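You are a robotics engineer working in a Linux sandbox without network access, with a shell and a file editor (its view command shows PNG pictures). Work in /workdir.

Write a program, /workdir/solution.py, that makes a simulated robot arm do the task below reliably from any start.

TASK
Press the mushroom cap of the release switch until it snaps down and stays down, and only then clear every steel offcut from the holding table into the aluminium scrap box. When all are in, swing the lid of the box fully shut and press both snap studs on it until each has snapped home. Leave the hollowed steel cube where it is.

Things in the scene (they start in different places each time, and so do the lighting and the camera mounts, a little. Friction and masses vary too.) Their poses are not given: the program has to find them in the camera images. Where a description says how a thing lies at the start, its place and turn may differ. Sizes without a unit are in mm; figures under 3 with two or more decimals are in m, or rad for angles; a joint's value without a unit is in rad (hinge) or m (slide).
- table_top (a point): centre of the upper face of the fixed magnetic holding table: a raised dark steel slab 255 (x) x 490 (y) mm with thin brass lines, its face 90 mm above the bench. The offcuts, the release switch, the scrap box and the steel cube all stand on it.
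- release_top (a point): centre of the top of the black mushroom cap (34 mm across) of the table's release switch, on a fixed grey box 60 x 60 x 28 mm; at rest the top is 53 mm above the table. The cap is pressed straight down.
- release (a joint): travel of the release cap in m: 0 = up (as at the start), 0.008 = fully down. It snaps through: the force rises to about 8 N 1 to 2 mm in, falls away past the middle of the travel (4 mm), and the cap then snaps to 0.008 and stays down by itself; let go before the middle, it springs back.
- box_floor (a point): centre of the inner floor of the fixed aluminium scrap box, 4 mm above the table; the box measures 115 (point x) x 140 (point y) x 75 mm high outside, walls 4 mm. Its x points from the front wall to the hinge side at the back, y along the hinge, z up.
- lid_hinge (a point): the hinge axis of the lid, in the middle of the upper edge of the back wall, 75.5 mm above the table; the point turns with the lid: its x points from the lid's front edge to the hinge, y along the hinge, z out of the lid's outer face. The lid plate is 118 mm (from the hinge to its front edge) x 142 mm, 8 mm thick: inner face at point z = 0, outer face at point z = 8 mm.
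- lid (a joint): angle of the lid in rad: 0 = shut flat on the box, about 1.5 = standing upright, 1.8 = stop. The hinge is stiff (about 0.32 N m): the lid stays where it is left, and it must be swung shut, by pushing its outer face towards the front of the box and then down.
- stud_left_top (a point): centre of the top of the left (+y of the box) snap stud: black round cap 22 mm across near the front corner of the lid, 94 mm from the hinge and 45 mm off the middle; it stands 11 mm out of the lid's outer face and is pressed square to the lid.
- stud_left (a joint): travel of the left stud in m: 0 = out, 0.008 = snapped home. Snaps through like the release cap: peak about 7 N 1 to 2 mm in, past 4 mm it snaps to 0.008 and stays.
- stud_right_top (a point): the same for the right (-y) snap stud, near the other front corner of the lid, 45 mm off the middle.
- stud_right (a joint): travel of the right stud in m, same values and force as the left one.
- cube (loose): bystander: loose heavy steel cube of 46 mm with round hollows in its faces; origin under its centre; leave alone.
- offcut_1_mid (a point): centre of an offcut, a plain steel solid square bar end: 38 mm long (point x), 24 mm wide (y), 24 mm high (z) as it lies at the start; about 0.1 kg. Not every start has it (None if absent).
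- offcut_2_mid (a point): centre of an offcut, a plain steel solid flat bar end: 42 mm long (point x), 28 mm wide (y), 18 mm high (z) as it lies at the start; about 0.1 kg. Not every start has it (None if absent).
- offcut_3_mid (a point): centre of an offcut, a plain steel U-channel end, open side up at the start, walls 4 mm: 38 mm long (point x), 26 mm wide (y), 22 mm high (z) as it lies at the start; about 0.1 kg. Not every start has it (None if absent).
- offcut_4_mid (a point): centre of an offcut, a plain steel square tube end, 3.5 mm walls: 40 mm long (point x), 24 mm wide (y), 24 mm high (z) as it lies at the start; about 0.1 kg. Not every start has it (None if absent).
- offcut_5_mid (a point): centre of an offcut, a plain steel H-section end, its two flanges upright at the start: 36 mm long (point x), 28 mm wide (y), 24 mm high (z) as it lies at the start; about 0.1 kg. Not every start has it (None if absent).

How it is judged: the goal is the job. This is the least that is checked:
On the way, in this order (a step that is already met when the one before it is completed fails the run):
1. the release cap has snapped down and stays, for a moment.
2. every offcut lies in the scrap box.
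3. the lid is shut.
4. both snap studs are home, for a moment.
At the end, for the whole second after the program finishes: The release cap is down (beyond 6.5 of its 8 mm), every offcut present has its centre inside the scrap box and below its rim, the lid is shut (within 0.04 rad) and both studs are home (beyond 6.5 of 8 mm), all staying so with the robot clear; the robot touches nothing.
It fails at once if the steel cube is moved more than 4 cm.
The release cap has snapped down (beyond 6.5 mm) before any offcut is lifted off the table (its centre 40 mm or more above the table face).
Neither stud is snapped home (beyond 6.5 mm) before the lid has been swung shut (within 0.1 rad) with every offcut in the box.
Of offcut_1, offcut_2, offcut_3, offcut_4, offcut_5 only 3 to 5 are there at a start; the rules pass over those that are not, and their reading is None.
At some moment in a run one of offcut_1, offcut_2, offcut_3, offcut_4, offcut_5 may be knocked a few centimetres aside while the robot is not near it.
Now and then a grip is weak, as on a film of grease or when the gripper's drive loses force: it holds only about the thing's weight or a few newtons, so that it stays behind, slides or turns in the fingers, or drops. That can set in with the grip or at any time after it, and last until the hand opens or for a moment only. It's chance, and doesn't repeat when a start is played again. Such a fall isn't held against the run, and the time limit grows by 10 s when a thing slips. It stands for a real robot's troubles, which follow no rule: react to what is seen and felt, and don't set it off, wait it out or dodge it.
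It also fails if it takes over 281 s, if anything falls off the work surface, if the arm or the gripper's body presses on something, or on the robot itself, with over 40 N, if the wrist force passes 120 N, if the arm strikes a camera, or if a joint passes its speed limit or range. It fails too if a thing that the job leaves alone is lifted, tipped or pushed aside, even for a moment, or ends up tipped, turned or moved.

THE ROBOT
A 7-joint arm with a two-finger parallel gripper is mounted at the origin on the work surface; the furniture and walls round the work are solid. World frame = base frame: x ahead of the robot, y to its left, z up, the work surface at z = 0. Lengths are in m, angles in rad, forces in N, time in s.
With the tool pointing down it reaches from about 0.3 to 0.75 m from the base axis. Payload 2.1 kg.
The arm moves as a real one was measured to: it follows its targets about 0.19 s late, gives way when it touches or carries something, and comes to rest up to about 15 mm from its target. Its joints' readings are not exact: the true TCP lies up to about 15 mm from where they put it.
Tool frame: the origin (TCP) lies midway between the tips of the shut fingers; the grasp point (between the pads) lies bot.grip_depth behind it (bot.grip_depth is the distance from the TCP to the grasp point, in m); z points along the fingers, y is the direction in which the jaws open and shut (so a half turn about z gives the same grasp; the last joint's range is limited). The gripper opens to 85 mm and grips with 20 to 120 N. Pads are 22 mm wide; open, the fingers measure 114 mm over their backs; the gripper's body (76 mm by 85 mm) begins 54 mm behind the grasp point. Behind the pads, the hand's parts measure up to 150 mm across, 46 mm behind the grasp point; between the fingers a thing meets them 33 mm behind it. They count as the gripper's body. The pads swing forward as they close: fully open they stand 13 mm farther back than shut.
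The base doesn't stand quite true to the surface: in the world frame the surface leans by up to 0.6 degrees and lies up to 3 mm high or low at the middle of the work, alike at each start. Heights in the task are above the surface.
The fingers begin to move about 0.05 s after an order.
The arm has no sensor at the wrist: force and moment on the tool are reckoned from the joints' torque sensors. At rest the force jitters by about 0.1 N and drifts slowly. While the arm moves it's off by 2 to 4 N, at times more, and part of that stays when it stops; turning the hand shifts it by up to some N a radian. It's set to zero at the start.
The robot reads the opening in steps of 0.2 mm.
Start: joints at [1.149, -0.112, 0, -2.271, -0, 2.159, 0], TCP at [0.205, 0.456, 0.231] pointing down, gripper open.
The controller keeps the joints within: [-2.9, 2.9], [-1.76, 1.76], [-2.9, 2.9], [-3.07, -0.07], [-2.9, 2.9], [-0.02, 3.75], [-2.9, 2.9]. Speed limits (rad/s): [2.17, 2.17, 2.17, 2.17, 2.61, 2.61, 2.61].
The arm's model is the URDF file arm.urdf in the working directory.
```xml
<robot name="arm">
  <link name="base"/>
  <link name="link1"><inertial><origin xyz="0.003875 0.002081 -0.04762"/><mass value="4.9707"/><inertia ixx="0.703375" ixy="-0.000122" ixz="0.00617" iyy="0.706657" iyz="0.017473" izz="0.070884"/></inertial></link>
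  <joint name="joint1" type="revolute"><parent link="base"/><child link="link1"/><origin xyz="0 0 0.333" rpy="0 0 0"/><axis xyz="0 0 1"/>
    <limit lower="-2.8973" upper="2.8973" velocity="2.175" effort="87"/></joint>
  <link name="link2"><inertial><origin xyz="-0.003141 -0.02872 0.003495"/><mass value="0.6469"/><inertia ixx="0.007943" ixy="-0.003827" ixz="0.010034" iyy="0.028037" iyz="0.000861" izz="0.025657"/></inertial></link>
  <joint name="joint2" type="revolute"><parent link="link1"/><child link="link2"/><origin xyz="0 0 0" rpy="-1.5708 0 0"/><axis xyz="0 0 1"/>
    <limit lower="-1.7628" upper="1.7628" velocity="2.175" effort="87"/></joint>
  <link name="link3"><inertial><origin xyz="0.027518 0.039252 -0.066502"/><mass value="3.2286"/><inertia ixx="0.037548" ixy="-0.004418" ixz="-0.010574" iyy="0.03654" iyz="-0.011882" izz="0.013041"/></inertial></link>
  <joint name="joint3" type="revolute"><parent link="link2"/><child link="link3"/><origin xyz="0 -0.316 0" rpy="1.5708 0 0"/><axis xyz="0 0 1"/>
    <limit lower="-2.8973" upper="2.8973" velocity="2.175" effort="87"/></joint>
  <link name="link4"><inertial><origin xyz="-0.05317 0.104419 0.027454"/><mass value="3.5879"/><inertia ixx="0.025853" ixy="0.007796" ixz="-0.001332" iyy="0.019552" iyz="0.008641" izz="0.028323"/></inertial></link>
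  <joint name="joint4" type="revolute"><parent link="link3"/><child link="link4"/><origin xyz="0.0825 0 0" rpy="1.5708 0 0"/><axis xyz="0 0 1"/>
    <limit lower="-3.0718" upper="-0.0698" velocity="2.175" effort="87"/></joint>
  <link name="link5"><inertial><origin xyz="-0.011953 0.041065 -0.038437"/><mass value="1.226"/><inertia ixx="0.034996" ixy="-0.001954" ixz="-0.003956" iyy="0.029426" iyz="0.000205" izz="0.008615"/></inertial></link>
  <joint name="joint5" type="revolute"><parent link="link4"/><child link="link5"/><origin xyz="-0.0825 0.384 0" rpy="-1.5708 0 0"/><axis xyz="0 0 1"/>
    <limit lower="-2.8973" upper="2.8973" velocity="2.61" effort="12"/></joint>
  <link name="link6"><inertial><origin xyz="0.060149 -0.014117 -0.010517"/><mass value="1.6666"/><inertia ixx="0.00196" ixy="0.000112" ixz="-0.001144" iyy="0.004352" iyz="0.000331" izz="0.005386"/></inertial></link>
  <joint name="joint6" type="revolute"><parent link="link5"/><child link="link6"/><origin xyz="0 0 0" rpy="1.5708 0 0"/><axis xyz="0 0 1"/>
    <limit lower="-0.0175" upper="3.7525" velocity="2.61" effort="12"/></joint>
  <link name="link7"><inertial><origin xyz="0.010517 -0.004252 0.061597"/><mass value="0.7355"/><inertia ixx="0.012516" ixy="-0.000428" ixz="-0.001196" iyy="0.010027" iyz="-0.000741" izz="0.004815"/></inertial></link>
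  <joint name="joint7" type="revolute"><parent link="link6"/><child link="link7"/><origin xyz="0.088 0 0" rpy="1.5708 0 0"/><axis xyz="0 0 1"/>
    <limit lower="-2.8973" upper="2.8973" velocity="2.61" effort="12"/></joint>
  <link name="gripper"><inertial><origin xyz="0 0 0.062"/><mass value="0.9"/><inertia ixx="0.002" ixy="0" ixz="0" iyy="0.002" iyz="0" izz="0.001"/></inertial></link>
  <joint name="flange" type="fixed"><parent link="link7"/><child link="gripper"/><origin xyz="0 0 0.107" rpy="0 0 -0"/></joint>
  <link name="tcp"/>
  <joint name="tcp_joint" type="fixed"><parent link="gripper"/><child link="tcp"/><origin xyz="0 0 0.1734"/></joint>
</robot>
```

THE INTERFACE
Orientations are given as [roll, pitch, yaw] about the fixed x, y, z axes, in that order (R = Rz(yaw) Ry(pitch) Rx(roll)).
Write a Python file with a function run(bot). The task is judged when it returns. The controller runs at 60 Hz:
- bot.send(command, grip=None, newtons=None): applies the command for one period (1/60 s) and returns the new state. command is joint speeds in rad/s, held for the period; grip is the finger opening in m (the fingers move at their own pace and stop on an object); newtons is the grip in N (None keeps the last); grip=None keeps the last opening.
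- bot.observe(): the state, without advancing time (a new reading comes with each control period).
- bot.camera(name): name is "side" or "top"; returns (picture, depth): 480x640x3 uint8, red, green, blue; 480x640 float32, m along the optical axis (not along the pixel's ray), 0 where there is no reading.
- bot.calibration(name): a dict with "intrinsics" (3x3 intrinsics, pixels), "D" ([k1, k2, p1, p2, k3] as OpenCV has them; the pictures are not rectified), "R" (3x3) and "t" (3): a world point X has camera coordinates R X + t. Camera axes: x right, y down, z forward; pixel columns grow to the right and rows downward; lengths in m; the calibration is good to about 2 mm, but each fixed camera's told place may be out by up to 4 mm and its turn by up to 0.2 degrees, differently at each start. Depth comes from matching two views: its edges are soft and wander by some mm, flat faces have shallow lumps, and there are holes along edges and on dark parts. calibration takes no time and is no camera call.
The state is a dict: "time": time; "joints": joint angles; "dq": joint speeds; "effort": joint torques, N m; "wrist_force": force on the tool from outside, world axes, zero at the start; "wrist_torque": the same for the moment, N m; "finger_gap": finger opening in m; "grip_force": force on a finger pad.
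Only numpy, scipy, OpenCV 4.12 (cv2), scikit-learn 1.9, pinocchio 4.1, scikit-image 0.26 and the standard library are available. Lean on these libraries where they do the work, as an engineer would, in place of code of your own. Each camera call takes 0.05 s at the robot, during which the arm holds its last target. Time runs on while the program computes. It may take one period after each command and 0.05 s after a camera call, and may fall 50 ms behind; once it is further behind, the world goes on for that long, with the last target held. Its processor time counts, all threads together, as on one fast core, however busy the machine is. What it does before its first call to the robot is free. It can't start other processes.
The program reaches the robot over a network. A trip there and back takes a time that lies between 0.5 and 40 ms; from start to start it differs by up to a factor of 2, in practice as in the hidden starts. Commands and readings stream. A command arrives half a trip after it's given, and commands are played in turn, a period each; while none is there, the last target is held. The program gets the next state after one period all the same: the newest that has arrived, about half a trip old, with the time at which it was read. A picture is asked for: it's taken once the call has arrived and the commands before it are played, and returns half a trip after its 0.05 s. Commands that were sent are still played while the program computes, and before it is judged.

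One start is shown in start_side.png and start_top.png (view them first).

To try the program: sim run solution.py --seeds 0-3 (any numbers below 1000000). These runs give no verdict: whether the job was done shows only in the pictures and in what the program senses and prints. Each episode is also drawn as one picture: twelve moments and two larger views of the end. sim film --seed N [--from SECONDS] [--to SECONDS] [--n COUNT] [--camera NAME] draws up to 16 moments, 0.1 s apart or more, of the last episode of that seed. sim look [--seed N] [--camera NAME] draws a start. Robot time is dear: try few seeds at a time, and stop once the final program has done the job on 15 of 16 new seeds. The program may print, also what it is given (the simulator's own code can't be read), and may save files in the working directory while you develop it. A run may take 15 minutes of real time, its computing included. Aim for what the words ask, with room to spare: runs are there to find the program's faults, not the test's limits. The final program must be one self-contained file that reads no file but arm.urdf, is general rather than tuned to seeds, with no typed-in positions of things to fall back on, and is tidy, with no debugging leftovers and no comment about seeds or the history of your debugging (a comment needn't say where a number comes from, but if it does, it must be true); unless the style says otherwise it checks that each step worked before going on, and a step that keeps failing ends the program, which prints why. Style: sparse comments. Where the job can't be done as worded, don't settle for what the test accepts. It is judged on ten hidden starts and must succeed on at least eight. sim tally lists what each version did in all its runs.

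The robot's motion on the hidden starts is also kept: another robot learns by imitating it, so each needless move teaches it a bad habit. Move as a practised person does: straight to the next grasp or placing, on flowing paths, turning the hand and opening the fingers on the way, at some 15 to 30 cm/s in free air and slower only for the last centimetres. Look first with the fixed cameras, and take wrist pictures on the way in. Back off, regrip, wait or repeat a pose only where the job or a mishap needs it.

View /workdir/start_side.png

View /workdir/start_top.png

```bash
cd /workdir; ls -la; sim --help; sim run --help; sim film --help; sim look --help; nproc; cat arm.urdf | tail -20
```

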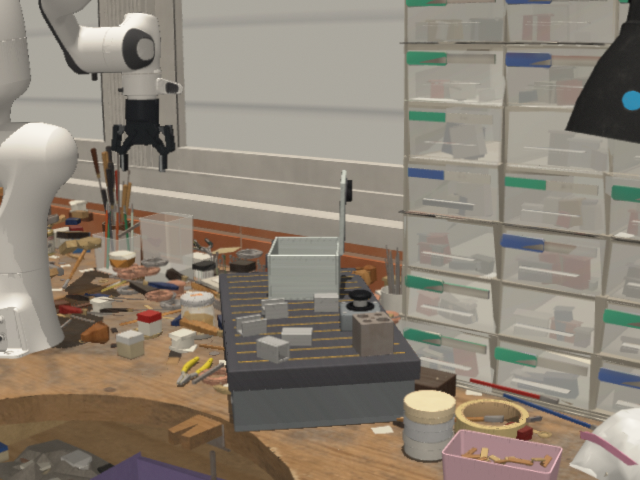

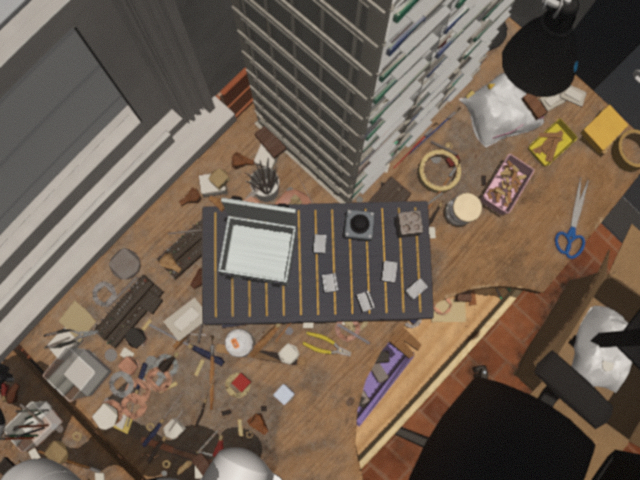

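```text
total 916
drwxr-xr-x  3 agent agent   4096 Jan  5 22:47 .
drwxr-xr-x 23 root  root    4096 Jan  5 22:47 ..
-rw-r--r--  1 agent agent   3563 Jan  1  1970 arm.urdf
drwxr-xr-x  2 agent agent   4096 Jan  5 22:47 pics
-rw-r--r--  1 agent agent 381283 Jan  1  1970 start_side.png
-rw-r--r--  1 agent agent 534048 Jan  1  1970 start_top.png
usage: sim [-h] {run,look,film,tally} ...

positional arguments:
  {run,look,film,tally}

options:
  -h, --help            show this help message and exit
usage: sim run [-h] [--seeds SEEDS] [--film] program

positional arguments:
  program

options:
  -h, --help     show this help message and exit
  --seeds SEEDS
  --film
usage: sim film [-h] [--seed SEED] [--from START] [--to STOP] [--n N]
                [--camera CAMERA]

options:
  -h, --help       show this help message and exit
  --seed SEED
  --from START
  --to STOP
  --n N
  --camera CAMERA
usage: sim look [-h] [--seed SEED] [--camera CAMERA]

options:
  -h, --help       show this help message and exit
  --seed SEED
  --camera CAMERA
4
  <link name="link3"><inertial><origin xyz="0.027518 0.039252 -0.066502"/><mass value="3.2286"/><inertia ixx="0.037548" ixy="-0.004418" ixz="-0.010574" iyy="0.03654" iyz="-0.011882" izz="0.013041"/></inertial></link>
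  <joint name="joint3" type="revolute"><parent link="link2"/><child link="link3"/><origin xyz="0 -0.316 0" rpy="1.5708 0 0"/><axis xyz="0 0 1"/>
    <limit lower="-2.8973" upper="2.8973" velocity="2.175" effort="87"/></joint>
  <link name="link4"><inertial><origin xyz="-0.05317 0.104419 0.027454"/><mass value="3.5879"/><inertia ixx="0.025853" ixy="0.007796" ixz="-0.001332" iyy="0.019552" iyz="0.008641" izz="0.028323"/></inertial></link>
  <joint name="joint4" type="revolute"><parent link="link3"/><child link="link4"/><origin xyz="0.0825 0 0" rpy="1.5708 0 0"/><axis xyz="0 0 1"/>
    <limit lower="-3.0718" upper="-0.0698" velocity="2.175" effort="87"/></joint>
  <link name="link5"><inertial><origin xyz="-0.011953 0.041065 -0.038437"/><mass value="1.226"/><inertia ixx="0.034996" ixy="-0.001954" ixz="-0.003956" iyy="0.029426" iyz="0.000205" izz="0.008615"/></inertial></link>
  <joint name="joint5" type="revolute"><parent link="link4"/><child link="link5"/><origin xyz="-0.0825 0.384 0" rpy="-1.5708 0 0"/><axis xyz="0 0 1"/>
    <limit lower="-2.8973" upper="2.8973" velocity="2.61" effort="12"/></joint>
  <link name="link6"><inertial><origin xyz="0.060149 -0.014117 -0.010517"/><mass value="1.6666"/><inertia ixx="0.00196" ixy="0.000112" ixz="-0.001144" iyy="0.004352" iyz="0.000331" izz="0.005386"/></inertial></link>
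  <joint name="joint6" type="revolute"><parent link="link5"/><child link="link6"/><origin xyz="0 0 0" rpy="1.5708 0 0"/><axis xyz="0 0 1"/>
    <limit lower="-0.0175" upper="3.7525" velocity="2.61" effort="12"/></joint>
  <link name="link7"><inertial><origin xyz="0.010517 -0.004252 0.061597"/><mass value="0.7355"/><inertia ixx="0.012516" ixy="-0.000428" ixz="-0.001196" iyy="0.010027" iyz="-0.000741" izz="0.004815"/></inertial></link>
  <joint name="joint7" type="revolute"><parent link="link6"/><child link="link7"/><origin xyz="0.088 0 0" rpy="1.5708 0 0"/><axis xyz="0 0 1"/>
    <limit lower="-2.8973" upper="2.8973" velocity="2.61" effort="12"/></joint>
  <link name="gripper"><inertial><origin xyz="0 0 0.062"/><mass value="0.9"/><inertia ixx="0.002" ixy="0" ixz="0" iyy="0.002" iyz="0" izz="0.001"/></inertial></link>
  <joint name="flange" type="fixed"><parent link="link7"/><child link="gripper"/><origin xyz="0 0 0.107" rpy="0 0 -0"/></joint>
  <link name="tcp"/>
  <joint name="tcp_joint" type="fixed"><parent link="gripper"/><child link="tcp"/><origin xyz="0 0 0.1734"/></joint>
</robot>
```

```bash
cd /workdir; mkdir -p data; cat > cap.py <<'E'
import numpy as np, pickle, time
def run(bot):
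    d={}
    for n in ("top","side"):
        d[n]=[bot.camera(n) for _ in range(4)]
        d[n+"_cal"]=bot.calibration(n)
    d['s']=bot.observe()
    k="%d"%(int(d['top'][0][0].astype(np.int64).sum())%1000000)
    pickle.dump(d,open("data/cap_%s.pkl"%k,"wb"))
    print("KEY",k,bot.grip_depth,[a for a in dir(bot) if a[0]!='_'])
    print(d['s'],d['top_cal'],d['side_cal'])
E
time sim run cap.py --seeds 0-1; ls data pics
```

```text
seed 0: ran (1.71 s)
  peaks (forces smoothed over 0.04 s; joint_speed as a share of its limit): {'wrist_N': 0.03, 'joint_speed': 0.0}
  printed:
    KEY 932000 0.0187 ['Unreachable', 'calibration', 'camera', 'grip_depth', 'observe', 'send']
    {'time': 0.4083, 'joints': array([ 1.14899982e+00, -1.10389303e-01,  8.29850147e-06, -2.27141190e+00,
           -2.76134622e-05,  2.15915052e+00,  1.11119109e-05]), 'dq': array([-7.75712827e-05, -2.54781934e-03, -1.42204622e-03, -6.67350831e-04,
           -7.04990843e-04, -1.95989002e-03, -9.58515432e-04]), 'effort': array([ 1.34480820e-01, -2.63183914e+01,  2.11624932e-01,  2.26138498e+01,
            5.83787630e-01,  2.58011646e+00,  1.69281016e-02]), 'wrist_force': array([-0.10849567, -0.20449639,  0.04107153]), 'wrist_torque': array([-0.03352918,  0.00642574,  0.01100969]), 'grip_force': 0.0, 'finger_gap': 0.08532000000000001} {'intrinsics': array([[688.08748349,   0.        , 306.70187861],
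           [  0.        , 688.08748349, 239.6481848 ],
           [  0.        ,   0.        ,   1.        ]]), 'D': array([-0.22725605,  0.        ,  0.        ,  0.        ,  0.        ]), 'R': array([[ 0.00401193, -0.99997899,  0.00509197],
           [-0.98527607, -0.00482319, -0.17090293],
           [ 0.1709239 , -0.00433135, -0.98527471]]), 't': array([-0.15809277,  0.5208853 ,  1.43643777])} {'intrinsics': array([[854.964642  ,   0.        , 315.94251614],
           [  0.        , 854.964642  , 235.35692385],
           [  0.        ,   0.        ,   1.        ]]), 'D': array([-0.19209468,  0.        ,  0.        ,  0.        ,  0.        ]), 'R': array([[ 0.99241536, -0.12189051, -0.01595192],
           [-0.03959009, -0.19405852, -0.98019075],
           [ 0.11638034,  0.97338789, -0.19741232]]), 't': array([-0.49195642,  0.19427552,  1.47175491])}
seed 1: ran (1.71 s)
  peaks (forces smoothed over 0.04 s; joint_speed as a share of its limit): {'wrist_N': 0.03, 'joint_speed': 0.0}
  printed:
    KEY 802249 0.0187 ['Unreachable', 'calibration', 'camera', 'grip_depth', 'observe', 'send']
    {'time': 0.4083, 'joints': array([ 1.14898478e+00, -1.10388568e-01, -1.66662055e-05, -2.27142006e+00,
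            2.24833986e-06,  2.15917309e+00, -3.48236471e-06]), 'dq': array([-0.00383171,  0.00093408, -0.00144699,  0.0014819 ,  0.00076092,
           -0.00096147,  0.00082082]), 'effort': array([ 7.84846888e-02, -2.64122266e+01, -2.27809533e-02,  2.25095230e+01,
            5.51108424e-01,  2.50221160e+00,  1.32170101e-01]), 'wrist_force': array([-0.04533581,  0.07407953, -0.02801624]), 'wrist_torque': array([-0.0034044 ,  0.00220468,  0.01074441]), 'grip_force': 0.0, 'finger_gap': 0.08532000000000001} {'intrinsics': array([[688.08748349,   0.        , 306.70187861],
           [  0.        , 688.08748349, 239.6481848 ],
           [  0.        ,   0.        ,   1.        ]]), 'D': array([-0.22725605,  0.        ,  0.        ,  0.        ,  0.        ]), 'R': array([[-0.01923413, -0.9997841 ,  0.00786181],
           [-0.98902603,  0.01787393, -0.14665615],
           [ 0.14648396, -0.01059634, -0.98915629]]), 't': array([-0.16737984,  0.49081191,  1.4446259 ])} {'intrinsics': array([[854.964642  ,   0.        , 315.94251614],
           [  0.        , 854.964642  , 235.35692385],
           [  0.        ,   0.        ,   1.        ]]), 'D': array([-0.19209468,  0.        ,  0.        ,  0.        ,  0.        ]), 'R': array([[ 0.99420513, -0.10737163, -0.00524394],
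           [-0.02973522, -0.22779967, -0.97325389],
           [ 0.10330529,  0.96776993, -0.22967232]]), 't': array([-0.49311263,  0.16283668,  1.48148732])}
2 run
data:
cap_802249.pkl
cap_932000.pkl

pics:

real	0m19.397s
user	0m0.028s
sys	0m0.019s
```

```bash
cd /workdir; mv data/cap_932000.pkl data/s0.pkl; mv data/cap_802249.pkl data/s1.pkl; sed -i '$d' cap.py; sim run cap.py --seeds 2-13 > cap.log; python3 - <<'E'
import re,os
t=open('cap.log').read()
for s,k in re.findall(r'seed (\d+):.*?KEY (\d+)',t,re.S): os.rename(f'data/cap_{k}.pkl',f'data/s{s}.pkl')
E
tail -3 cap.log; ls . data pics
cat > v.py <<'E'
import pickle,cv2,numpy as np
T=[];S=[]
for s in range(12):
    d=pickle.load(open(f'data/s{s}.pkl','rb'))
    T.append(cv2.resize(d['top'][0][0][160:360,170:470,::-1],None,fx=2,fy=2,interpolation=cv2.INTER_CUBIC))
    S.append(cv2.resize(d['side'][0][0][150:430,170:470,::-1],None,fx=2,fy=2,interpolation=cv2.INTER_CUBIC))
cv2.imwrite('t.png',np.vstack([np.hstack(T[i:i+3]) for i in range(0,12,3)]))
cv2.imwrite('s.png',np.vstack([np.hstack(S[i:i+4]) for i in range(0,12,4)]))
E
python3 v.py
```

View /workdir/t.png

View /workdir/s.png

```text
  printed:
    KEY 501048 0.0187 ['Unreachable', 'calibration', 'camera', 'grip_depth', 'observe', 'send']
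12 run
.:
arm.urdf
cap.log
cap.py
data
pics
start_side.png
start_top.png

data:
s0.pkl
s1.pkl
s10.pkl
s11.pkl
s12.pkl
s13.pkl
s2.pkl
s3.pkl
s4.pkl
s5.pkl
s6.pkl
s7.pkl
s8.pkl
s9.pkl

pics:
```

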